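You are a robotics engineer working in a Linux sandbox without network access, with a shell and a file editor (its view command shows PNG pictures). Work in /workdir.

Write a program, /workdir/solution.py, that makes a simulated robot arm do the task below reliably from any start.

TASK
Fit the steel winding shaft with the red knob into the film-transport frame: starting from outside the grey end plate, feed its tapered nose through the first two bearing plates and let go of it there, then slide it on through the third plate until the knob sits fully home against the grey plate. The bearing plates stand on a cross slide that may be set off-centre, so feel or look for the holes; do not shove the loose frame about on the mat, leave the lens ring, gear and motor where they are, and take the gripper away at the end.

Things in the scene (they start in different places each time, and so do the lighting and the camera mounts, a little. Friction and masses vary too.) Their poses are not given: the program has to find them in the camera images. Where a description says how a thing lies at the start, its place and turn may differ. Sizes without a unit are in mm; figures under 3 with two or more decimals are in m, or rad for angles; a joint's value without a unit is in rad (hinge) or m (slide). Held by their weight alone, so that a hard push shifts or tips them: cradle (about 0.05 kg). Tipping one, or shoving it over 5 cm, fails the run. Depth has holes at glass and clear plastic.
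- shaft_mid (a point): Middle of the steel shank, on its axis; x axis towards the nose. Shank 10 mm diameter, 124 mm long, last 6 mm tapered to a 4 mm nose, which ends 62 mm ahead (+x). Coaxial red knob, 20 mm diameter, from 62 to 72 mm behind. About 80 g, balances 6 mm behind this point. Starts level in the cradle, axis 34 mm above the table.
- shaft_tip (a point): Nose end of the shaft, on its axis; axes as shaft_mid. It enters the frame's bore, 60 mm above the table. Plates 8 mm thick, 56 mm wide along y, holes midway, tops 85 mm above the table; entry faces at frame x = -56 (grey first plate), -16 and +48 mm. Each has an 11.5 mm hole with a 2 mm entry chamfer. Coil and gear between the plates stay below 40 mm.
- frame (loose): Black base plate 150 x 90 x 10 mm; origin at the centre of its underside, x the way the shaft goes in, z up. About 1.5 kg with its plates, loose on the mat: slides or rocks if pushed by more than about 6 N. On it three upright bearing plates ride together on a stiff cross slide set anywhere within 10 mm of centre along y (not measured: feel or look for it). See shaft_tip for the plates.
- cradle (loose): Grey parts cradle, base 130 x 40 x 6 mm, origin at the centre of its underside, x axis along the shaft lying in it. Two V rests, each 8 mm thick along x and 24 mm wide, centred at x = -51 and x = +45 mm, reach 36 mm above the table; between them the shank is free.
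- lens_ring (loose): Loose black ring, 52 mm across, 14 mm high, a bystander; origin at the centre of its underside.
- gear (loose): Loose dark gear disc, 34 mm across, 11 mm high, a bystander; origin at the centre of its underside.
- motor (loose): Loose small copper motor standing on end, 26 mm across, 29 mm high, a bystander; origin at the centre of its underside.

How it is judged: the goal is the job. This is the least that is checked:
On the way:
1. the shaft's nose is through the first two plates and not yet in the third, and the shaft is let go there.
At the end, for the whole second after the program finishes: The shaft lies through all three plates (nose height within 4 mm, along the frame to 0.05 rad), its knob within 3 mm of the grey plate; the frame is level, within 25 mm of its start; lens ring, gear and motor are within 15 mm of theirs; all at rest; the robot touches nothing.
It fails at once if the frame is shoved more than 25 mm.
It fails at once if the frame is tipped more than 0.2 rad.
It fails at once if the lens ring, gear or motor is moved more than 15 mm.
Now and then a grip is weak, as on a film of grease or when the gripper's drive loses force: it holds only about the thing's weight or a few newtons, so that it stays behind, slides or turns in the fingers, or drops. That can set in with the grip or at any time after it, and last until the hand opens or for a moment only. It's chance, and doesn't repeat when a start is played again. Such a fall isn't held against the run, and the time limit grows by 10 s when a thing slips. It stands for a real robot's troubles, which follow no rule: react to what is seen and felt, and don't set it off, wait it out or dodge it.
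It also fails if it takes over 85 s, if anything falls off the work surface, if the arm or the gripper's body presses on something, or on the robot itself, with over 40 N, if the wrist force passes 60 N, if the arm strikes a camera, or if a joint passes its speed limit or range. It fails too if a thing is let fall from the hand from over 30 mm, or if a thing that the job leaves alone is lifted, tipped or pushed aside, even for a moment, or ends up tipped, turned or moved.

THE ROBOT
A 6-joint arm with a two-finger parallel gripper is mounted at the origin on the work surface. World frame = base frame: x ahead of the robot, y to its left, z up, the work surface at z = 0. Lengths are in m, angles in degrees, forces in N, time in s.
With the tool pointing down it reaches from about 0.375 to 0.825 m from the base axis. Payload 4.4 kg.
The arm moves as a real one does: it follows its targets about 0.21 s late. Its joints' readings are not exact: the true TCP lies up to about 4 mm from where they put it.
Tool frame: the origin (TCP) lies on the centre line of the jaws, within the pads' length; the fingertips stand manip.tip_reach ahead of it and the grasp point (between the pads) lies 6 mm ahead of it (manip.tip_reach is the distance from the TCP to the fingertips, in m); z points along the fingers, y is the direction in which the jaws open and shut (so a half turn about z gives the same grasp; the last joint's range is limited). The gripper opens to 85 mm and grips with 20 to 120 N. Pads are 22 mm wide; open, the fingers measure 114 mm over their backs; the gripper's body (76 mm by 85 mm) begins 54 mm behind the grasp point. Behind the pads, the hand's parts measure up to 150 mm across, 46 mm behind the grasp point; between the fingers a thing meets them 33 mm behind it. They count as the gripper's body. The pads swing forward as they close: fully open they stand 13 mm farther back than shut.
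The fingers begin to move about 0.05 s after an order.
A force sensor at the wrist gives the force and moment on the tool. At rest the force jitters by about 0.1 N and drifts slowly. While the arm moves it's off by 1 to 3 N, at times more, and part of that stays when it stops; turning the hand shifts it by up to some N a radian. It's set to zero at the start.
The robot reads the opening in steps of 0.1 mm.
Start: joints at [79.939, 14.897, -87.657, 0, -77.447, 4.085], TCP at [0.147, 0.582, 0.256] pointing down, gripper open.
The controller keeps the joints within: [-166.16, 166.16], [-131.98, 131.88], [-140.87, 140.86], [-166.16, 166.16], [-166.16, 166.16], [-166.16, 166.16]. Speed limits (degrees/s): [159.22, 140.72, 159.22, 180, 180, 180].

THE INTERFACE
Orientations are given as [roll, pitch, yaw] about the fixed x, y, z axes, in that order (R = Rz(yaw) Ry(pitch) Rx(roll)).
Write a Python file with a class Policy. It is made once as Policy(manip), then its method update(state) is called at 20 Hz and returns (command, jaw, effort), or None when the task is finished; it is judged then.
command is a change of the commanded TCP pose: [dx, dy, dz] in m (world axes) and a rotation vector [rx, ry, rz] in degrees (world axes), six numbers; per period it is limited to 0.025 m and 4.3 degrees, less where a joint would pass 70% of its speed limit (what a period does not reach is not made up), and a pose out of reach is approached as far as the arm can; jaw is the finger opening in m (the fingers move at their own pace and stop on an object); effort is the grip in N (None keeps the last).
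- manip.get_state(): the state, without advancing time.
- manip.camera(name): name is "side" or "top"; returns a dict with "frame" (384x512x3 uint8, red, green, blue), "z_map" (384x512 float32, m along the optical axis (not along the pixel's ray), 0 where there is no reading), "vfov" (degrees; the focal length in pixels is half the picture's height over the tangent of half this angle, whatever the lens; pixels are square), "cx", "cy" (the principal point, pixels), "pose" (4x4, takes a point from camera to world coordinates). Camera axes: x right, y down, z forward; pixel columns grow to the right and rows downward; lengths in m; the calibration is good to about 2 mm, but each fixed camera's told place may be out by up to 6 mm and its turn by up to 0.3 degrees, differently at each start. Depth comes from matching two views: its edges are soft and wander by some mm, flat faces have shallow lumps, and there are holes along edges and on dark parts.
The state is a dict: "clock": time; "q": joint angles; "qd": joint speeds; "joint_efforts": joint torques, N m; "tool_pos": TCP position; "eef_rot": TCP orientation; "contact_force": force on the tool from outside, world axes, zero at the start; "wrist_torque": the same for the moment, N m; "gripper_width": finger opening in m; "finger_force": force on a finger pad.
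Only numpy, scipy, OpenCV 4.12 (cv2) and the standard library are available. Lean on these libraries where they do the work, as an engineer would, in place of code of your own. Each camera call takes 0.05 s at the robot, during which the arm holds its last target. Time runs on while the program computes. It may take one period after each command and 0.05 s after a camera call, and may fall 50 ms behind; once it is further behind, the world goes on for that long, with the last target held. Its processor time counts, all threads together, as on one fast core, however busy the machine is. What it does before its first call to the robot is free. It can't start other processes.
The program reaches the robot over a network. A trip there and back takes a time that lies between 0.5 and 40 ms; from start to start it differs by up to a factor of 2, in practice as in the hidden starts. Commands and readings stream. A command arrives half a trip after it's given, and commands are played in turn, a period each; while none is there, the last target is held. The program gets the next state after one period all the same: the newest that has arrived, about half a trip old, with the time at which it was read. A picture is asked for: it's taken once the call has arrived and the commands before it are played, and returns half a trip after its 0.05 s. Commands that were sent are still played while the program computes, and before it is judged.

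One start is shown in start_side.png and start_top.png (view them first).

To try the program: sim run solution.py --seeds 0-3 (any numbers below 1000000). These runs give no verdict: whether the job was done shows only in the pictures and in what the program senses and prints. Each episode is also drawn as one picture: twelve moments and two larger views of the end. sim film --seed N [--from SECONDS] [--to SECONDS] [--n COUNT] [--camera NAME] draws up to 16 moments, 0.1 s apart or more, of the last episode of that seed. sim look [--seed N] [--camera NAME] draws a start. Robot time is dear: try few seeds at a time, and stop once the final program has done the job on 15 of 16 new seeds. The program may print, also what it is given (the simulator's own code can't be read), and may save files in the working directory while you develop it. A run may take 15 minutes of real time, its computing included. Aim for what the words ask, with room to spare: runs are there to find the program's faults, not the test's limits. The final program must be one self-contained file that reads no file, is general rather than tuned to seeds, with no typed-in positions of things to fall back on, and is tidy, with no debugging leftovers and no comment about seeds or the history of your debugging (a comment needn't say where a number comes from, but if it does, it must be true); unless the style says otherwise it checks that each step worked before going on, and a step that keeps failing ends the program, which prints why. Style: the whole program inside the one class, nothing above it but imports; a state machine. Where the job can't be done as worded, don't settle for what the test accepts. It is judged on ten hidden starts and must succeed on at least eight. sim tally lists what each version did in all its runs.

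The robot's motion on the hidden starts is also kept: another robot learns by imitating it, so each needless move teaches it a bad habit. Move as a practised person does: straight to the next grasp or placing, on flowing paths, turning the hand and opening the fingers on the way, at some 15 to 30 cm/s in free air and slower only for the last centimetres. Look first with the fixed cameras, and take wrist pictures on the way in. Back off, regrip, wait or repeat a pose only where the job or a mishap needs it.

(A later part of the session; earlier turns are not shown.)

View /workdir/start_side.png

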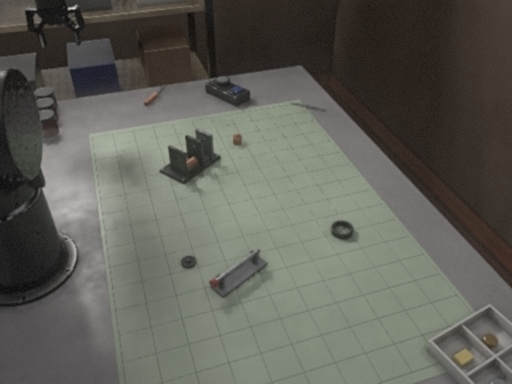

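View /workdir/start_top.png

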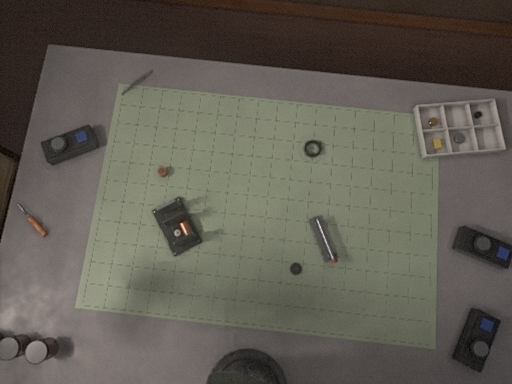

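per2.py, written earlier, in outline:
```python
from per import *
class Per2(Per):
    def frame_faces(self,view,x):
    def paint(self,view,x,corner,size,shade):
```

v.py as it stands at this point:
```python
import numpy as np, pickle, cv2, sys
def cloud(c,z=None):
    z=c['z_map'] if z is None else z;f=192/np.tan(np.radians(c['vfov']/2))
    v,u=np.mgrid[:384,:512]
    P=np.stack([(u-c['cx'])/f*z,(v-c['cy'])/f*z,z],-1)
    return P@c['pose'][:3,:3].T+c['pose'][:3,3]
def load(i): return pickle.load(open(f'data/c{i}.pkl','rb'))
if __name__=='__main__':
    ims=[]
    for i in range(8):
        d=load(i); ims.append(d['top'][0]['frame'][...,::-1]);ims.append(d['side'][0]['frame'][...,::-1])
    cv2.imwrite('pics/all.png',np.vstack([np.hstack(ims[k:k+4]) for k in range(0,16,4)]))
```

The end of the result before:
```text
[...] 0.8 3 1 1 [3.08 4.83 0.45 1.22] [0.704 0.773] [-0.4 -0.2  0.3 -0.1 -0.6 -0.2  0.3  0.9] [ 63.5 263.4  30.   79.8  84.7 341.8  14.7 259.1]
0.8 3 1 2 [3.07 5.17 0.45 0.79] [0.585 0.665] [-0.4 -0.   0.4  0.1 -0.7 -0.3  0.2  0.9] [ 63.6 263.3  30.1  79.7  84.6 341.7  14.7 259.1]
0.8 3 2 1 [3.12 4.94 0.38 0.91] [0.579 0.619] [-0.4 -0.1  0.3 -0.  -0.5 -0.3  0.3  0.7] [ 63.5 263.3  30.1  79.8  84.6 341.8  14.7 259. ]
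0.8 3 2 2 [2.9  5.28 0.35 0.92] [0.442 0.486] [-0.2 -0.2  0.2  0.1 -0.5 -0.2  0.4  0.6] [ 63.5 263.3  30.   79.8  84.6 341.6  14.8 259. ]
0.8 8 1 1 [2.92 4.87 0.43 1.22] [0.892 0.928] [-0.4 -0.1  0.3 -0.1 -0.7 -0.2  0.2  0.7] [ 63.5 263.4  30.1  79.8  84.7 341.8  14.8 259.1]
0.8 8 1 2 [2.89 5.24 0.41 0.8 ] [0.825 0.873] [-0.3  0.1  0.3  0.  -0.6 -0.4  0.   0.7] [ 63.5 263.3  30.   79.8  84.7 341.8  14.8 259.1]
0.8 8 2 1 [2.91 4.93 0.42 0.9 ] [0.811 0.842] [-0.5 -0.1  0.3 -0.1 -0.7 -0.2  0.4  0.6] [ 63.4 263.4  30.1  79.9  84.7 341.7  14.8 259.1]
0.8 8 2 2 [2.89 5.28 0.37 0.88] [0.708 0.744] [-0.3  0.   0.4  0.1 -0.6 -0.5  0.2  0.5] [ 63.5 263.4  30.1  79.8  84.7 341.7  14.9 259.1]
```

```bash
cd /workdir; cat > per3.py <<'E'
from per2 import *
class Per3(Per2):
    PSF=.5;C=3;HP=2;G=2
    def knobs(self,view):
        c=cv2.GaussianBlur(view['rgb'],(0,0),.7)
        red=(c[...,0]-1.6*c[...,1]+.6*c[...,2])/(c.sum(2)+30)
        n,lab,st,_=cv2.connectedComponentsWithStats((red>.05).astype(np.uint8))
        out=[]
        for k in range(1,n):
            if not 8<=st[k,4]<=250: continue
            v,u=np.nonzero(lab==k);w=red[v,u]-.03
            p=view['xyz'][v,u];p=p[np.isfinite(p[:,0])]
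            if len(p)<3: continue
            rgb=w@c[v,u]
            out.append((np.array([u@w,v@w])/w.sum(),np.median(p,0),(rgb[1]-rgb[2])/(rgb[0]-rgb[1]),st[k,4]))
        return out
    def ray(self,view,uv):
        d=view['pose'][:3,:3]@np.r_[(uv-view['c'])/view['f'],1]
        return view['pose'][:3,3],d/np.linalg.norm(d)
    def shaft(self,V):
        K=[]
        for v in V:
            ks=[k for k in self.knobs(v) if k[2]<.38 and .3<np.hypot(*k[1][:2])<.85 and abs(k[1][2]-.035)<.02]
            k=min(ks,key=lambda k:k[2]);o,d=self.ray(v,k[0]);K.append(o+d*(.034-o[2])/d[2])
        Y=[]
        for v,k in zip(V,K):
            p=v['xyz'].reshape(-1,3)-k;r=np.hypot(p[:,0],p[:,1]);p=p[(r<.125)&(r>.025)&(abs(p[:,2]-.003)<.007)]
            a=np.arctan2(*np.median(p,0)[1::-1])
            for _ in range(3):
                q=p@self.rz(a);q=q[(abs(q[:,1])<.009)&(q[:,0]>0)];a+=q[:,0]@q[:,1]/(q[:,0]@q[:,0])
            Y.append(a)
        return np.array(K),np.array(Y)
if __name__=='__main__':
    from v import load
    np.set_printoptions(suppress=True,linewidth=200)
    p=Per3()
    for i in range(8):
        d=load(i);V=[p.make_view(d[n][:2]) for n in('top','side')]
        for v in V: print('  ',[(k[1].round(2).tolist(),round(float(k[2]),2),int(k[3])) for k in p.knobs(v) if k[1][2]>-.02 and k[1][1]<.5])
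        K,Y=p.shaft(V);print(i,(K[:,:2]*1000).round(1).ravel(),np.degrees(Y).round(1))
E
python3 per3.py
cat > ex_body.py <<'E'
import pickle,time
from scipy import interpolate
class Policy(Per3):
    def __init__(s,m):
        s.m=m;s.log=[];s.pics={};s.tag='';s.g=s.run();s.jaw=.085;s.eff=40
    def update(s,st):
        s.st=st
        try: d=next(s.g)
        except StopIteration:
            pickle.dump((s.log,s.pics,s.info),open('/workdir/data/e%d.pkl'%round(s.info['yaw']*57.3%360),'wb'));return None
        s.log.append((s.tag,st,s.p.copy(),s.yaw));return d,s.jaw,s.eff
    def go(s,p,yaw):
        R=Rotation.from_euler('xyz',[np.pi,0,yaw])
        d=np.r_[p-s.p,(R*s.R.inv()).as_rotvec(degrees=True)];s.p=np.array(p);s.R=R;s.yaw=yaw;return d
    def hold(s,n):
        for _ in range(n): yield np.zeros(6)
    def path(s,pts,yaw,T):
        pts=np.array([s.p]+pts);y0=s.yaw;n=int(T*20)
        b=interpolate.BPoly(pts[:,None],[0,1])
        for i in range(1,n+1):
            t=i/n;t=t*t*(3-2*t);yield s.go(b(t),y0+(yaw-y0)*min(1,t*1.15))
    def snap(s,k): s.pics[k]=([s.m.camera('top')],[s.m.camera('side')],s.m.get_state())
    def run(s):
        s.p=s.st['tool_pos'].copy();s.R=Rotation.from_euler('xyz',s.st['eef_rot'],degrees=True);s.yaw=np.radians(s.st['eef_rot'][2])
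        V=[s.make_view([s.m.camera(n) for _ in range(2)]) for n in('top','side')]
        c,x=s.rough_frame(V[0]);y,_=s.fit_frame(V,x)
        a=s.fit_view(V[0],np.r_[y[2:4],y[:2]])[0];b=s.fit_view(V[1],np.r_[y[4:6],y[:2]])[0];f=(a+b)/2
        K,Y=s.shaft(V);k=K.mean(0);sy=Y.mean();fy=(f[2]+np.pi)%(2*np.pi)-np.pi
        s.info=dict(yaw=fy,a=a,b=b,K=K,Y=Y,poses=[v['pose'] for v in V]);print(s.info['a'],b,K,Y,s.m.get_state()['clock'])
        g=k+s.rz(sy)[:,0]*.045+[0,0,.006];up=np.array([0,0,1.])
        s.tag='app';s.jaw=.04
        yield from s.path([np.array([.6,.3,.25]),g+.2*up,g+.05*up],sy,4)
        yield from s.hold(8);s.snap('hover')
        s.tag='down';yield from s.path([g],sy,.8);yield from s.hold(10);s.snap('open')
        s.tag='close'
        for w in np.arange(.03,-.001,-.001): s.jaw=max(w,0);yield np.zeros(6)
        yield from s.hold(4);s.snap('closed')
        e=s.rz(fy)[:,0];pre=np.r_[f[:2],.066]+e*(-.056-.084-.015)
        s.tag='carry';yield from s.path([g+.15*up,pre+.15*up-.03*e,pre],fy,3.5)
        yield from s.hold(15);s.snap('pre');print(s.st['tool_pos']-pre,s.st['q'])
        s.tag='ins';F0=s.st['contact_force']
        for i in range(110):
            if np.linalg.norm(s.st['contact_force']-F0)>4: break
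            yield s.go(s.p+e*.0007,fy)
        s.tag='end';yield from s.hold(15);s.snap('end')
E
(cat per.py; tail -n +2 per2.py; sed -n '2,/^if __name/p' per3.py | head -n -1; cat ex_body.py) > ex.py; sim run ex.py --seeds 2-2;sim run ex.py --seeds 7-7; ls pics data
```

```text
   [([0.550000011920929, 0.07999999821186066, 0.029999999329447746], 0.47, 128), ([0.5400000214576721, 0.3799999952316284, 0.019999999552965164], 0.52, 53), ([0.4699999988079071, -0.38999998569488525, 0.029999999329447746], 0.23, 37)]
   [([0.5400000214576721, 0.3799999952316284, 0.019999999552965164], 0.51, 31), ([0.4699999988079071, -0.38999998569488525, 0.029999999329447746], 0.06, 116)]
0 [ 469.3 -385.   469.2 -388.7] [39.4 41.5]
   [([0.6100000143051147, 0.18000000715255737, 0.029999999329447746], 0.55, 130), ([0.47999998927116394, 0.3499999940395355, 0.019999999552965164], 0.58, 37), ([0.4399999976158142, -0.3700000047683716, 0.029999999329447746], 0.31, 28)]
   [([0.49000000953674316, 0.33000001311302185, 0.019999999552965164], 0.58, 18), ([0.4399999976158142, -0.3799999952316284, 0.029999999329447746], 0.05, 129)]
1 [ 439.2 -372.6  444.5 -380.5] [36.2 38.6]
   [([0.6000000238418579, 0.33000001311302185, 0.019999999552965164], 0.55, 39), ([0.4399999976158142, 0.14000000059604645, 0.029999999329447746], 0.45, 145), ([0.3700000047683716, -0.28999999165534973, 0.029999999329447746], 0.25, 31)]
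   [([0.6000000238418579, 0.33000001311302185, 0.019999999552965164], 0.52, 27), ([0.46000000834465027, 0.14000000059604645, 0.029999999329447746], 0.38, 16), ([0.3700000047683716, -0.28999999165534973, 0.029999999329447746], 0.04, 113)]
2 [ 369.9 -291.8  371.7 -283.3] [66.3 67.4]
   [([0.5799999833106995, -0.28999999165534973, 0.029999999329447746], 0.26, 31), ([0.5699999928474426, 0.3700000047683716, 0.019999999552965164], 0.52, 46), ([0.5400000214576721, 0.10000000149011612, 0.029999999329447746], 0.47, 124), ([0.4399999976158142, -0.6600000262260437, 0.03999999910593033], 3.48, 19), ([0.23999999463558197, -0.6100000143051147, 0.03999999910593033], 3.66, 22)]
   [([0.5699999928474426, 0.3700000047683716, 0.019999999552965164], 0.51, 32), ([0.5699999928474426, -0.28999999165534973, 0.029999999329447746], 0.09, 94)]
3 [ 574.5 -290.   574.5 -289.6] [46.4 49.6]
   [([0.5899999737739563, 0.3499999940395355, 0.019999999552965164], 0.58, 36), ([0.5099999904632568, 0.25, 0.029999999329447746], 0.52, 109), ([0.5, -0.20000000298023224, 0.029999999329447746], 0.24, 35)]
   [([0.5799999833106995, 0.3400000035762787, 0.019999999552965164], 0.51, 18), ([0.5, -0.20999999344348907, 0.03999999910593033], 0.1, 75)]
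4 [ 497.7 -199.2  499.5 -204.7] [69.6 72.3]
   [([0.49000000953674316, 0.3100000023841858, 0.029999999329447746], 0.57, 36), ([0.49000000953674316, 0.20000000298023224, 0.029999999329447746], 0.43, 134), ([0.4699999988079071, -0.38999998569488525, 0.029999999329447746], 0.21, 38), ([0.4300000071525574, -0.6600000262260437, 0.03999999910593033], 3.06, 8), ([0.23999999463558197, -0.6200000047683716, 0.03999999910593033], 3.17, 12)]
   [([0.49000000953674316, 0.20000000298023224, 0.029999999329447746], 0.47, 39), ([0.4699999988079071, -0.38999998569488525, 0.03999999910593033], 0.11, 91)]
5 [ 472.2 -388.7  475.3 -386.4] [24.8 25.6]
   [([0.5699999928474426, 0.09000000357627869, 0.03999999910593033], 0.56, 83), ([0.47999998927116394, -0.38999998569488525, 0.029999999329447746], 0.18, 41), ([0.5, 0.3499999940395355, 0.019999999552965164], 0.61, 32)]
   [([0.5799999833106995, 0.07999999821186066, 0.029999999329447746], 0.43, 31), ([0.47999998927116394, -0.4000000059604645, 0.03999999910593033], 0.07, 85)]
6 [ 474.4 -396.2  475.9 -402. ] [5.5 7.2]
   [([0.550000011920929, 0.09000000357627869, 0.03999999910593033], 0.61, 45), ([0.5299999713897705, 0.36000001430511475, 0.019999999552965164], 0.64, 26), ([0.4300000071525574, -0.33000001311302185, 0.03999999910593033], 0.36, 22)]
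   [([0.4399999976158142, -0.33000001311302185, 0.03999999910593033], 0.05, 106)]
7 [ 433.1 -327.6  436.4 -326.5] [58.2 61.1]
seed 2: ran (20.23 s, 0.17 s of it while the program computed)
  peaks (forces smoothed over 0.04 s; joint_speed as a share of its limit): {'wrist_N': 3.04, 'joint_speed': 0.31}
  printed:
    [5.51739531e-01 7.80312833e-02 1.38958443e+00 1.21667218e-03] [0.54936788 0.08198802 1.3925186  0.00219318] [[ 0.57454823 -0.29000007  0.034     ]
     [ 0.57434305 -0.28965409  0.034     ]] [0.80958179 0.86319196] 0.4
    [0.00037839 0.00026811 0.00110271] [-3.26519046e+00  1.65593605e+01 -1.08852172e+02  8.13779912e-02
     -5.45234944e+01 -8.30033245e+01]
seed 2 drawn, picture: /workdir/pics/film_9_2.png
1 run
seed 7: ran (16.62 s, 0.21 s of it while the program computed)
  peaks (forces smoothed over 0.04 s; joint_speed as a share of its limit): {'wrist_N': 3.57, 'joint_speed': 0.44}
  printed:
    [ 4.70978931e-01  2.02255458e-01  5.95847708e+00 -3.07186949e-03] [ 4.73325221e-01  2.05093329e-01  5.96737447e+00 -3.11869685e-03] [[ 0.47215243 -0.38865973  0.034     ]
     [ 0.47529798 -0.38663591  0.034     ]] [0.43367391 0.44799624] 0.4333
    [7.66367956e-05 1.11393949e-04 4.92240884e-04] [ 4.38404494e+01  3.59990573e-01 -1.27315446e+02 -6.55972219e-02
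     -5.23097870e+01  6.22810242e+01]
seed 7 drawn, picture: /workdir/pics/film_10_7.png
1 run
data:
c0.pkl
c1.pkl
c2.pkl
c3.pkl
c4.pkl
c5.pkl
c6.pkl
c7.pkl
e342.pkl
e80.pkl

pics:
all.png
film_10_7.png
film_9_2.png
z.png
```

View /workdir/pics/film_9_2.png

```bash
cd /workdir; cat > l.py <<'E'
import pickle,sys,cv2,numpy as np
from per3 import *
np.set_printoptions(suppress=True,linewidth=200,precision=2)
p=Per3();rows=[]
for n in sys.argv[1:]:
    log,pics,info=pickle.load(open(f'data/e{n}.pkl','rb'))
    for i,(tag,st,c,yaw) in enumerate(log):
        R=p.rz(yaw)
        if i%(6 if tag in('app','carry') else 3)==0: print(tag,'%.2f'%st['clock'],((st['tool_pos']-c)@R*1000).round(1),st['contact_force']@R,(st['wrist_torque']@R*1000).round(),round(st['gripper_width']*1000,1),round(st['finger_force'],1))
    for j in(0,1):
        r=[]
        for k,v in pics.items():
            V=p.make_view(v[j],info['poses'][j]);u,w=p.project(V,v[2]['tool_pos']).astype(int)
            im=np.pad(V['rgb'],((60,60),(60,60),(0,0)))[w+10:w+110,u+10:u+110,::-1]
            r.append(cv2.resize((255*(im/255)**.6).astype(np.uint8),None,fx=4,fy=4,interpolation=cv2.INTER_CUBIC))
        rows.append(np.hstack(r))
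cv2.imwrite('pics/z.png',np.vstack(rows))
E
python3 l.py 80 342
```

View /workdir/pics/z.png

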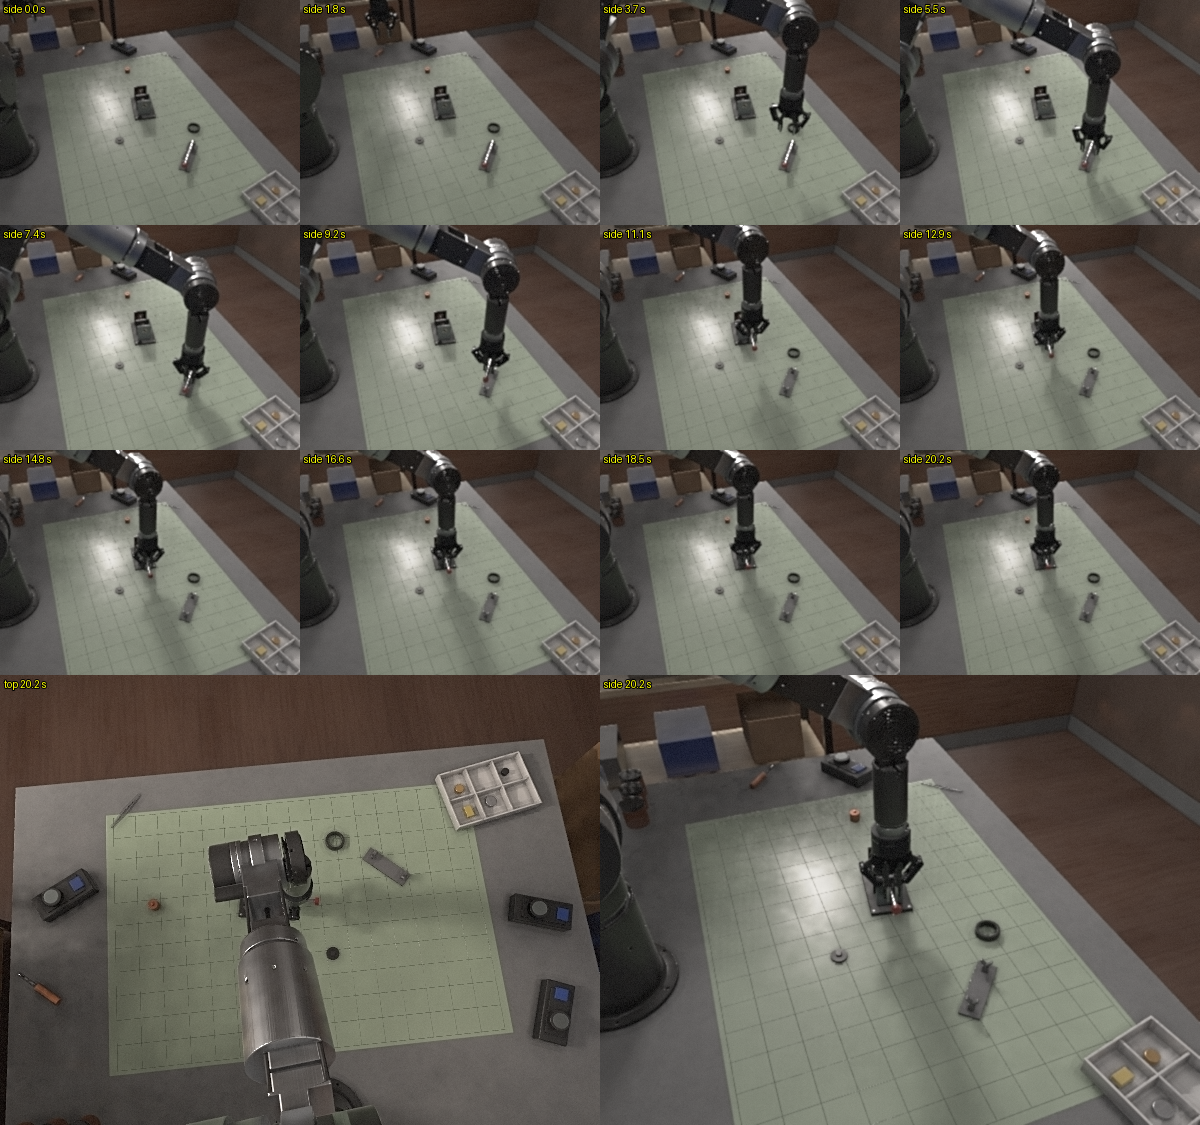

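```text
app 0.00 [0.2 0.7 0. ] [0. 0. 0.] [1. 0. 1.] 85.4 0.0
app 0.70 [10.5 30.2  0.5] [0.67 0.24 0.14] [ 52. -20.   4.] 52.8 0.0
app 1.00 [22.6 61.   0.8] [0.44 0.45 0.7 ] [ 27. -14.   3.] 40.0 0.0
app 1.30 [37.7 83.3  3.3] [-1.02 -0.31 -0.37] [ 17. -18.  -7.] 40.0 0.0
app 1.60 [52.4 95.   4.8] [ 1.14  0.26 -0.41] [  9. -16.  -3.] 40.0 0.0
app 1.90 [64.5 97.6  7.6] [-0.63  0.36  1.76] [ -4. -12.   4.] 40.0 0.0
app 2.20 [71.  92.8 13.2] [ 1.    0.59 -0.68] [ -8. -18.  -9.] 40.0 0.0
app 2.50 [65.8 85.9 14.9] [-0.52 -0.21 -0.12] [-6.  4. -6.] 40.0 0.0
app 2.80 [57.1 71.  19.8] [-0.95  0.24 -1.47] [-22.  11. -18.] 40.0 0.0
app 3.10 [42.3 53.3 23.9] [-0.01 -0.25 -0.34] [-13.   8.  -6.] 40.0 0.0
app 3.40 [25.3 34.8 25.9] [-0.63 -0.34  0.28] [-9.  9. -5.] 40.0 0.0
app 3.70 [14.2 15.4 24.1] [-0.97 -0.81  0.43] [-12.  11.  -8.] 40.0 0.0
app 4.00 [ 4.9  5.3 17.5] [ 0.09 -0.1  -0.07] [ 3.  8. -6.] 40.0 0.0
app 4.30 [1.2 0.1 9.6] [-0.27 -0.37 -0.07] [ 8. -0. -7.] 40.0 0.0
app 4.60 [ 1.3 -1.4  2.8] [-0.27 -0.07  0.32] [  2.  -5. -10.] 40.0 0.0
down 5.02 [ 1.2 -1.7  7.2] [-0.27 -0.04  0.1 ] [ 2.  2. -3.] 40.0 0.0
down 5.17 [ 0.8 -0.8 16. ] [-0.75 -0.17  0.14] [ 8. -7. -4.] 40.0 0.0
down 5.32 [ 0.7 -0.6 22.8] [-0.24 -0.09 -0.19] [ 5.  0. -6.] 40.0 0.0
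down 5.47 [ 0.5 -0.1 22.8] [-0.77 -0.12  0.11] [  4. -10.  -9.] 40.0 0.0
down 5.62 [ 0.1  0.8 15.6] [-0.58 -0.01  0.21] [  6. -11. -11.] 40.0 0.0
down 5.77 [-0.1  1.2  5.1] [-0.84 -0.49  0.33] [ 7.  1. -5.] 40.0 0.0
down 5.92 [0.  1.  0.7] [-0.8   0.    0.02] [ 1.  0. -6.] 40.0 0.0
down 6.07 [0.3 0.3 0.6] [-0.56  0.1   0.3 ] [-2. -4. -0.] 40.0 0.0
close 6.22 [0.4 0.1 0.6] [-0.53 -0.09  0.15] [-2. -5. -3.] 40.0 0.0
close 6.48 [0.4 0.  0.6] [-0.53 -0.07  0.13] [ 3. -5. -6.] 29.5 0.0
close 6.63 [0.4 0.1 0.6] [-0.52  0.01  0.05] [ 7. -0. -7.] 26.0 0.0
close 6.78 [0.4 0.1 0.6] [-0.67 -0.13  0.1 ] [  4.  -2. -11.] 23.1 0.0
close 6.93 [0.4 0.1 0.6] [-0.55 -0.12  0.26] [ 4. -4. -6.] 20.1 0.0
close 7.08 [0.4 0.  0.6] [-0.48  0.11  0.23] [  8.  -5. -15.] 17.0 0.0
close 7.23 [0.4 0.1 0.6] [-0.6  -0.13  0.22] [ 1.  2. -9.] 14.1 0.0
close 7.38 [0.4 0.1 0.6] [-0.46 -0.01  0.18] [16. -0. -2.] 11.1 0.0
close 7.53 [0.4 0.1 0.6] [-0.59  0.19  2.52] [ 47.  10. -12.] 8.7 31.4
close 7.68 [0.4 0.  0.6] [-0.74  0.3   2.75] [71. 13. -9.] 8.4 38.9
close 7.83 [0.4 0.  0.7] [-0.62  0.33  2.7 ] [77. 16. -6.] 8.4 38.9
close 7.98 [0.4 0.1 0.6] [-0.55  0.39  2.66] [66. 16. -5.] 8.4 38.9
carry 8.25 [ 0.4  0.1 -0.4] [-0.62  0.49  2.77] [ 66.  17. -10.] 8.4 38.9
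carry 8.55 [  0.2  -0.6 -15.1] [-0.44  0.04 -0.07] [ 26.  12. -24.] 8.4 38.9
carry 8.85 [ -2.3  -3.2 -24.7] [-0.76  0.13 -0.72] [5. 0. 0.] 8.4 38.9
carry 9.15 [ -7.2 -11.7 -25.2] [-1.03 -1.16 -1.25] [  1.  19. -17.] 8.4 38.9
carry 9.45 [-10.1 -17.3 -23.8] [-0.21 -0.45 -0.54] [  1.   2. -13.] 8.4 38.9
carry 9.75 [-15.7 -22.6 -14.8] [-0.72 -0.82 -1.02] [ 4.  2. -7.] 8.4 38.9
carry 10.05 [-20.2 -23.4  -3.3] [-0.19 -0.19  0.21] [11.  7. -7.] 8.4 38.9
carry 10.35 [-21.7 -17.3   9.2] [-0.44  0.4  -0.83] [56. 11. -1.] 8.4 38.9
carry 10.65 [-18.9 -13.   19.2] [ 0.33 -0.61 -1.21] [-2.  3.  6.] 8.4 38.9
carry 10.95 [-13.4  -7.3  24.8] [-0.33 -0.24 -0.67] [16. -8.  7.] 8.4 38.9
carry 11.25 [-7.3 -4.1 25.3] [-0.14  0.48 -0.61] [ 6. -2.  1.] 8.4 38.9
carry 11.55 [-2.9  0.3 11.5] [-0.04 -0.07 -0.73] [ 5. -0. -2.] 8.4 38.9
carry 11.85 [-0.1  0.   2. ] [-0.2  -0.42 -0.55] [8. 6. 0.] 8.4 38.9
carry 12.15 [ 0.3 -0.4  1.2] [ 0.03 -0.28 -0.47] [3. 9. 0.] 8.4 38.9
ins 12.45 [-0.4 -0.3  1.1] [-0.09 -0.34 -0.58] [3. 4. 3.] 8.4 38.9
ins 12.72 [-2.4  0.1  0.2] [-0.26 -0.25 -0.54] [11.  7.  3.] 8.4 38.9
ins 12.87 [-3.2  0.2  0.2] [ 0.12  0.1  -0.28] [  3.  -2. -12.] 8.4 38.9
ins 13.02 [-3.3  0.3  0.2] [-0.19 -0.1  -0.67] [ 5.  6. -1.] 8.4 38.9
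ins 13.17 [-3.3  0.4  0.2] [-0.2  -0.18 -0.53] [8. 2. 6.] 8.4 38.9
ins 13.32 [-3.3  0.5  0.2] [ 0.07 -0.15 -0.77] [-3.  4. -4.] 8.4 38.9
ins 13.47 [-3.4  0.6  0.2] [-0.24  0.03 -0.71] [ 1.  4. -5.] 8.4 38.9
ins 13.62 [-3.4  0.8  0.2] [-0.32 -0.17 -0.49] [11.  8. -6.] 8.4 38.9
ins 13.77 [-3.5  1.2 -0.3] [-0.01 -0.22 -1.15] [13.  6. -4.] 8.4 38.9
ins 13.92 [-3.6  1.6 -0.8] [-0.   -0.38 -0.86] [ 7.  3. -2.] 8.4 38.9
ins 14.07 [-3.6  1.8 -0.9] [-0.15 -0.34 -0.87] [13.  5. -2.] 8.4 38.9
ins 14.22 [-3.6  1.8 -0.8] [-0.09  0.07 -1.08] [17.  8. -7.] 8.4 38.9
ins 14.37 [-3.4  0.2  0.4] [-1.43  1.4  -0.54] [321. 238. 123.] 8.4 39.2
ins 14.52 [-3.3 -0.3  0.7] [-2.36  1.47 -0.62] [290. 384.  99.] 8.4 39.2
ins 14.67 [-3.5 -0.1  0.3] [-0.14  1.92  0.47] [412.  52. 151.] 8.4 39.3
ins 14.82 [-3.5 -0.2  0.3] [-0.81  2.85 -0.07] [492.  66. 181.] 8.4 39.4
ins 14.97 [-3.4 -0.5  0.6] [-0.81  2.57  0.  ] [422.  62. 154.] 8.4 39.4
ins 15.12 [-3.4 -0.6  0.8] [-0.49  2.72 -0.25] [414.  76. 147.] 8.4 39.4
ins 15.27 [-3.4 -0.7  0.8] [-0.65  2.4  -0.36] [403.  76. 136.] 8.4 39.4
ins 15.42 [-3.4 -0.5  0.4] [-0.55  1.74  0.3 ] [375.  33. 133.] 8.4 39.3
ins 15.57 [-3.4 -0.5  0.4] [-0.41  2.88  0.64] [492.  57. 157.] 8.4 39.4
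ins 15.72 [-3.5 -0.3  0.7] [-0.5   1.46 -0.02] [311.  36.  97.] 8.4 39.2
ins 15.87 [-3.5 -0.3  0.7] [-0.09  1.65 -0.03] [253.  38.  82.] 8.4 39.2
ins 16.02 [-3.5 -0.2  0.6] [-0.66  1.16  0.31] [228.  30.  63.] 8.4 39.1
ins 16.17 [-3.5 -0.1  0.6] [-0.42  1.37 -0.09] [225.  24.  69.] 8.4 39.1
ins 16.32 [-3.5 -0.1  0.6] [-0.42  1.12 -0.02] [229.  32.  65.] 8.4 39.1
ins 16.47 [-3.5 -0.1  0.6] [-0.68  1.09 -0.28] [241.  31.  63.] 8.4 39.1
ins 16.62 [-3.5 -0.1  0.6] [-0.31  1.58 -0.26] [245.  33.  59.] 8.4 39.1
ins 16.77 [-3.5 -0.1  0.6] [-0.73  1.48 -0.1 ] [266.  37.  69.] 8.4 39.1
ins 16.92 [-3.5 -0.1  0.6] [-0.88  1.33  0.39] [286.  41.  64.] 8.4 39.1
ins 17.07 [-3.5 -0.1  0.6] [-0.24  1.61 -0.23] [304.  43.  63.] 8.4 39.1
ins 17.22 [-3.5 -0.1  0.6] [-0.44  1.97 -0.07] [342.  51.  64.] 8.4 39.2
ins 17.37 [-3.5 -0.1  0.6] [-0.37  2.11  0.21] [367.  85.  82.] 8.4 39.2
ins 17.52 [-3.5 -0.   0.6] [-0.64  2.   -0.16] [394.  57. 125.] 8.4 39.2
ins 17.67 [-3.5 -0.1  0.6] [-0.78  2.34 -0.19] [415.  66. 138.] 8.4 39.3
ins 17.82 [-3.5 -0.1  0.6] [-0.7   2.21  0.  ] [447.  73. 142.] 8.4 39.3
ins 17.97 [-3.5 -0.1  0.6] [-0.8   2.6  -0.07] [471.  77. 145.] 8.4 39.3
end 18.12 [-2.1 -0.1  0.6] [-0.66  2.58  0.26] [521.  85. 158.] 8.4 39.3
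end 18.27 [-0.1  0.   0.5] [-0.25  2.22  0.24] [393.  40. 111.] 8.4 39.3
end 18.42 [0.4 0.  0.5] [-0.75  2.69  0.38] [488.  76. 133.] 8.4 39.3
end 18.57 [ 0.4 -0.   0.5] [-0.52  2.83  0.39] [520.  82. 149.] 8.4 39.3
end 18.72 [0.4 0.  0.5] [-0.54  2.89  0.32] [535.  81. 153.] 8.4 39.3
app 0.00 [0.2 0.7 0. ] [0. 0. 0.] [-1. -6. -5.] 85.4 0.0
app 0.73 [10.4 30.3  0.5] [0.34 1.26 0.08] [ 50. -27.  -4.] 52.8 0.0
app 1.03 [22.2 61.1  0.7] [-1.05  0.63  0.05] [ 21. -14.   4.] 40.0 0.0
app 1.33 [37.3 84.1  3.1] [-0.32  1.01  0.01] [ 22. -23.   7.] 40.0 0.0
app 1.63 [52.3 97.8  4.5] [-0.18  1.   -0.09] [  7. -12.   0.] 40.0 0.0
app 1.93 [ 64.7 104.4   7.4] [ 2.19 -0.43 -1.58] [ -1. -13.  -2.] 40.0 0.0
app 2.23 [ 70.8 105.1  11.4] [-0.45  0.57 -0.08] [-5.  1.  3.] 40.0 0.0
app 2.53 [ 66.7 100.6  17.9] [ 0.26 -0.97  0.99] [-29.  -7.  -9.] 40.0 0.0
app 2.83 [53.3 90.1 19.8] [-0.85 -0.59 -0.47] [-24.   5.  -2.] 40.0 0.0
app 3.13 [36.9 70.8 23.7] [-0.1  -2.24 -0.7 ] [-34.  17.  -4.] 40.0 0.0
app 3.43 [20.  47.4 25.7] [-0.96 -0.72  0.59] [-44.  18.  -2.] 40.0 0.0
app 3.73 [ 9.8 23.7 24.8] [-0.91 -1.07 -0.23] [-38.  29.  -1.] 40.0 0.0
app 4.03 [ 3.9  7.9 17.3] [ 0.34 -1.21 -0.44] [-29.  14. -10.] 40.0 0.0
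app 4.33 [0.9 1.3 9.3] [-0.53 -1.01 -0.08] [-21.  15.  -3.] 40.0 0.0
app 4.63 [ 0.7 -0.4  2.2] [-0.53 -0.76  0.03] [-4. 14. -3.] 40.0 0.0
down 5.05 [ 1.  -0.7  6.5] [-0.41 -0.78  0.37] [-5.  6. -7.] 40.0 0.0
down 5.20 [ 1.3 -1.3 16.7] [-0.58 -0.93  0.55] [-11.  25.  -4.] 40.0 0.0
down 5.35 [ 2.2 -2.7 24.9] [-0.67 -1.78  0.16] [-21.   9.  -8.] 40.0 0.0
down 5.50 [ 1.2 -1.2 23.9] [-0.51 -0.82  0.31] [-21.  19.  -1.] 40.0 0.0
down 5.65 [-0.   0.8 15.7] [-0.67 -1.23 -0.49] [-17.  19. -13.] 40.0 0.0
down 5.80 [-0.2  1.1  5.2] [-0.84 -0.86 -0.13] [-16.  13.  -2.] 40.0 0.0
down 5.95 [-0.1  0.9  0.8] [-0.84 -0.86 -0.24] [-21.  10. -15.] 40.0 0.0
down 6.10 [0.3 0.3 0.7] [-0.75 -1.09  0.26] [-28.  16.  -7.] 40.0 0.0
close 6.25 [0.3 0.2 0.6] [-0.57 -0.88  0.2 ] [-9. 17. -1.] 40.0 0.0
close 6.52 [0.3 0.3 0.6] [-0.56 -1.02  0.16] [-11.   8.  -5.] 29.5 0.0
close 6.67 [0.3 0.3 0.5] [-0.51 -0.95  0.17] [-14.  19.  -7.] 26.0 0.0
close 6.82 [0.3 0.3 0.6] [-0.44 -0.92  0.31] [-17.   9.  -8.] 23.1 0.0
close 6.97 [0.3 0.3 0.6] [-0.46 -0.92  0.25] [-12.  13.  -5.] 20.1 0.0
close 7.12 [0.3 0.3 0.6] [-0.46 -1.03  0.21] [-10.  12.   1.] 17.0 0.0
close 7.27 [0.3 0.3 0.5] [-0.53 -0.95  0.39] [-10.  10. -11.] 14.1 0.0
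close 7.42 [0.2 0.3 0.5] [-0.62 -1.15  0.17] [-57.   2.  -8.] 11.1 0.1
close 7.57 [0.3 0.3 0.6] [-0.64 -1.    2.94] [ -8.  22. -10.] 8.7 31.4
close 7.72 [0.3 0.3 0.6] [-0.53 -0.87  3.08] [ -3.  28. -17.] 8.4 39.0
close 7.87 [0.3 0.3 0.6] [-0.61 -0.87  3.15] [ -7.  30. -18.] 8.4 39.0
close 8.02 [0.3 0.3 0.6] [-0.61 -0.77  3.23] [  5.  34. -19.] 8.4 39.0
carry 8.28 [ 0.3  0.3 -0.5] [-0.58 -0.87  3.22] [  8.  30. -26.] 8.4 39.0
carry 8.58 [  0.1  -2.3 -15.1] [-0.39 -0.66 -0.11] [21. 34. -4.] 8.4 38.9
carry 8.88 [ -2.3 -16.9 -24.3] [-0.18 -2.14 -0.98] [-46.  47.  -8.] 8.4 38.9
carry 9.18 [  2.5 -42.9 -25.9] [ 0.4  -1.6  -1.32] [-49.  15.  -2.] 9.5 10.4
carry 9.48 [ 12.3 -74.4 -23.4] [-0.77 -3.04 -0.95] [-58.  17. -10.] 8.3 41.0
carry 9.78 [ 27.8 -97.4 -13.9] [-0.05 -1.26 -1.87] [-63.  22. -11.] 8.3 41.0
carry 10.08 [  42.2 -101.8   -0.7] [-0.03 -1.72 -2.14] [-50.  35.  -5.] 8.3 41.0
carry 10.38 [ 47.8 -86.7  12.9] [-0.95 -2.46  0.04] [-44.  43. -11.] 8.3 41.0
carry 10.68 [ 37.8 -61.3  24.4] [-1.84 -1.65  0.18] [-30.  31. -23.] 8.3 41.0
carry 10.98 [ 17.6 -37.9  26.2] [ 0.42 -1.04 -1.34] [-29.  52. -16.] 8.3 41.0
carry 11.28 [  1.7 -18.   23. ] [-0.58 -2.21 -0.67] [-39.  32. -25.] 8.3 41.0
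carry 11.58 [-1.4 -3.6 12.6] [ 0.14 -2.23 -0.96] [-39.  13. -20.] 8.3 41.0
carry 11.88 [-0.4 -0.7  1.8] [-0.58 -1.81 -1.08] [-40.  16. -23.] 8.3 41.0
carry 12.18 [0.4 0.8 1.7] [ 0.15 -2.1  -0.92] [-38.  15. -26.] 8.3 41.0
ins 12.48 [-0.7  0.1  0.5] [-0.17 -2.16 -0.93] [-60.  17. -14.] 8.3 41.0
ins 12.75 [-3.1  0.3  0.4] [-0.1  -2.01 -0.86] [-51.   9. -18.] 8.3 41.0
ins 12.90 [-4.7  1.2  0.8] [-0.15 -1.82 -0.69] [-42.  16. -17.] 8.3 41.0
ins 13.05 [-5.2  1.7  0.8] [-0.31 -1.93 -0.85] [-40.  26. -20.] 8.3 41.0
ins 13.20 [-4.4  0.8  0.4] [-0.   -2.2  -0.98] [-51.  14. -15.] 8.3 41.0
ins 13.35 [-3.9  0.3  0.4] [ 0.16 -2.25 -0.77] [-47.  19. -15.] 8.3 41.0
ins 13.50 [-3.6  0.4  0.7] [-0.07 -1.95 -0.72] [-53.  15. -23.] 8.3 41.0
ins 13.65 [-3.6  0.4  0.6] [-0.18 -2.39 -0.89] [-46.  15. -18.] 8.3 41.0
ins 13.80 [-3.6  0.4  0.6] [-0.04 -2.01 -0.69] [-57.  14. -24.] 8.3 41.0
ins 13.95 [-3.6  0.4  0.6] [-0.37 -2.25 -1.11] [-44.  20. -20.] 8.3 41.0
ins 14.10 [-3.6  0.4  0.6] [-0.   -2.02 -1.04] [-49.  19. -23.] 8.3 41.0
ins 14.25 [-3.6  0.5  0.6] [-0.24 -2.41 -0.82] [-56.  11. -21.] 8.3 41.0
ins 14.40 [-3.5  0.5  0.6] [ 0.02 -2.08 -0.82] [-58.  18. -27.] 8.3 41.0
end 14.55 [-1.6  0.4  0.5] [-3.53 -1.99 -0.65] [-51. 633. -23.] 8.3 41.0
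end 14.70 [-0.3  0.5  0.4] [-3.64 -2.25 -0.64] [-66. 637. -24.] 8.3 41.0
end 14.85 [-0.1  0.4  0.4] [-3.71 -2.32 -0.63] [-69. 648. -25.] 8.3 41.0
end 15.00 [-0.1  0.4  0.4] [-3.69 -2.31 -0.6 ] [-75. 649. -27.] 8.3 41.0
end 15.15 [-0.   0.4  0.4] [-3.73 -2.02 -0.78] [-38. 636. -17.] 8.3 41.0
```

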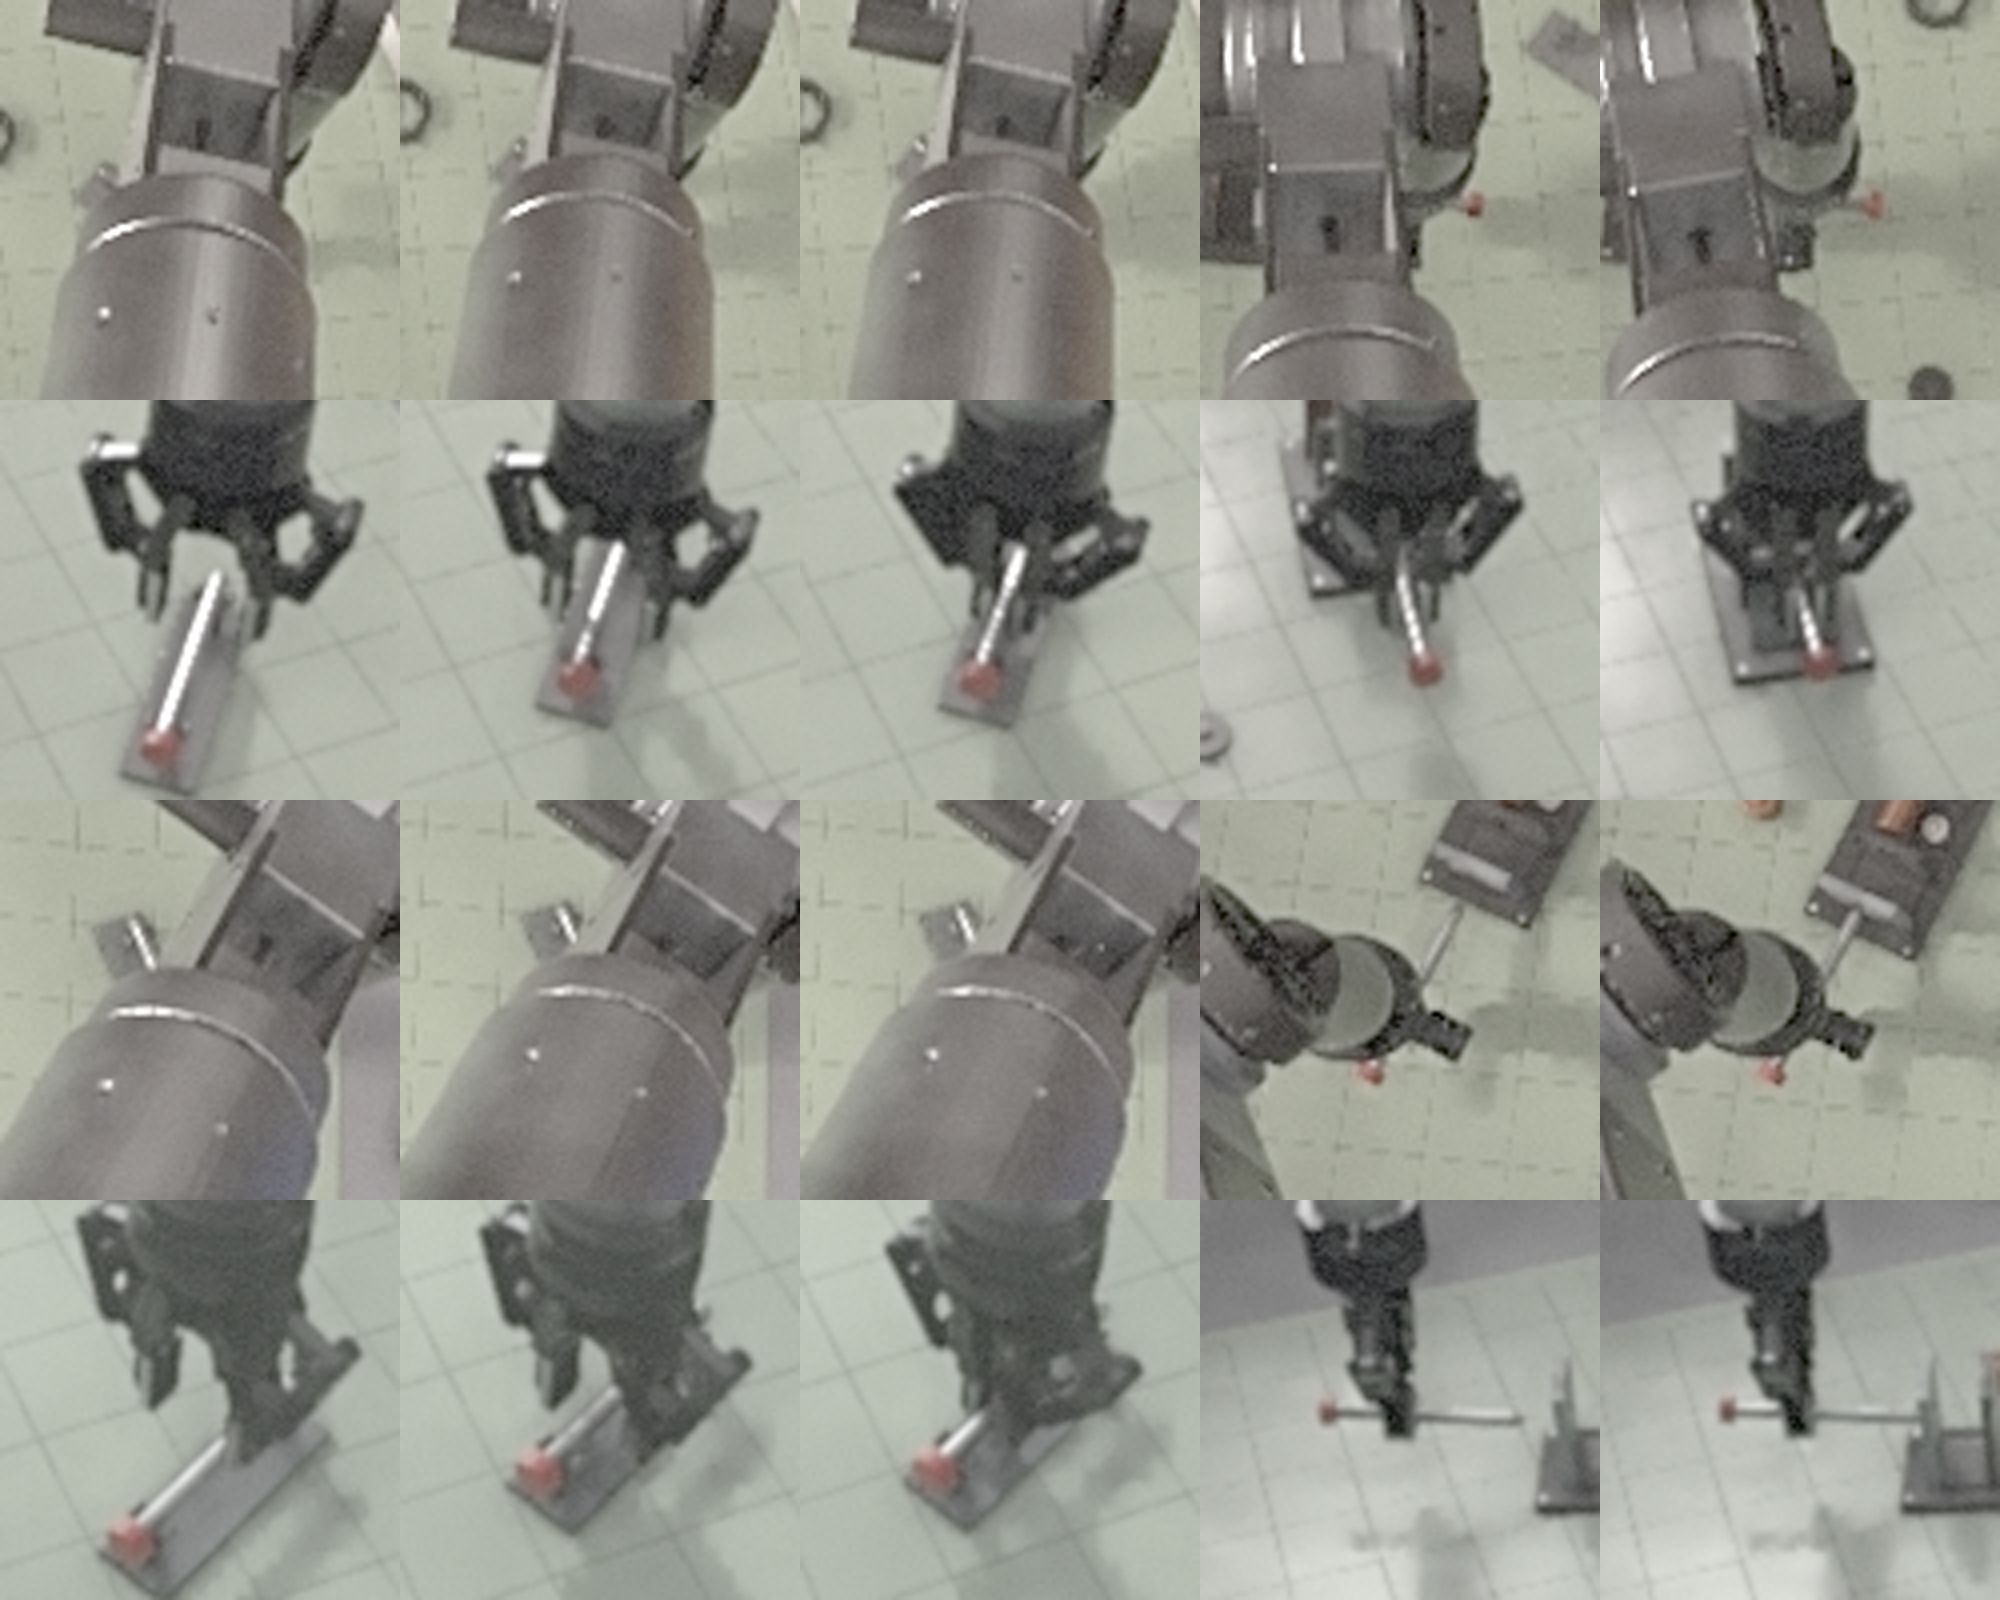

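```bash
cd /workdir; cat > l2.py <<'E'
import pickle,sys,cv2,numpy as np
from per3 import *
np.set_printoptions(suppress=True,linewidth=200,precision=2)
p=Per3();rows=[]
for n in sys.argv[1:]:
    log,pics,info=pickle.load(open(f'data/e{n}.pkl','rb'))
    for k in('closed','pre'):
      v=pics[k];st=v[2];R=p.rz(np.radians(st['eef_rot'][2]));r=[]
      for j in(0,1):
        V=p.make_view(v[j],info['poses'][j]);q=(V['xyz'].reshape(-1,3)-st['tool_pos']+[0,0,.006])@R*1000;c=V['rgb'].reshape(-1,3)
        for ax,o,lim in((2,1,9),(1,2,12)):
            im=np.full((300,500,3),(120,60,0),np.uint8);cv2.line(im,(0,150),(500,150),(0,255,255));cv2.line(im,(190,0),(190,300),(0,255,255))
            m=(abs(q[:,o])<lim)&(abs(q[:,0])<110)&(abs(q[:,ax])<50)
            for a,b in zip(q[m],c[m]): cv2.circle(im,(int(190+3*a[0]),int(150-3*a[ax])),1,np.clip(b[::-1]*1.5+40,0,255).tolist(),-1)
            r.append(im)
      rows.append(np.hstack(r))
cv2.imwrite('pics/z.png',np.vstack(rows))
# planar arm fit
L=[]
for n in sys.argv[1:]: L+=[l[1] for l in pickle.load(open(f'data/e{n}.pkl','rb'))[0]]
q=np.radians([s['q'] for s in L]);P=np.array([s['tool_pos'] for s in L])
r=P[:,0]*np.cos(q[:,0])+P[:,1]*np.sin(q[:,0]);t=-P[:,0]*np.sin(q[:,0])+P[:,1]*np.cos(q[:,0]);print(t.mean(),t.std())
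a,b=q[:,1],q[:,1]-q[:,2]
def f(x,a,b): return x[0]+x[1]*np.sin(a)+x[2]*np.sin(b)+x[4]*np.cos(b),x[3]+x[1]*np.cos(a)+x[2]*np.cos(b)-x[4]*np.sin(b)
s=optimize.least_squares(lambda x:np.r_[f(x,a,b)[0]-r,f(x,a,b)[1]-P[:,2]],[0,.4,.4,0,0]);print(s.x*1000,s.fun.std())
for A in range(-30,20,5): print(A,np.array(f(s.x,np.radians(A),np.radians(A+140.8)))*1000)
E
python3 l2.py 80 342
```

View /workdir/pics/z.png

```text
-0.04249134667813423 0.00024641227414759454
[  0.36 374.86 514.77   6.7    0.78] 0.0005837928989169791
-30 [293.88 147.81]
-25 [305.06 121.69]
-20 [313.93  94.69]
-15 [320.4   67.03]
-10 [324.44  38.91]
-5 [326.02  10.54]
0 [325.11 -17.86]
5 [321.74 -46.07]
10 [315.92 -73.88]
15 [ 307.69 -101.07]
```

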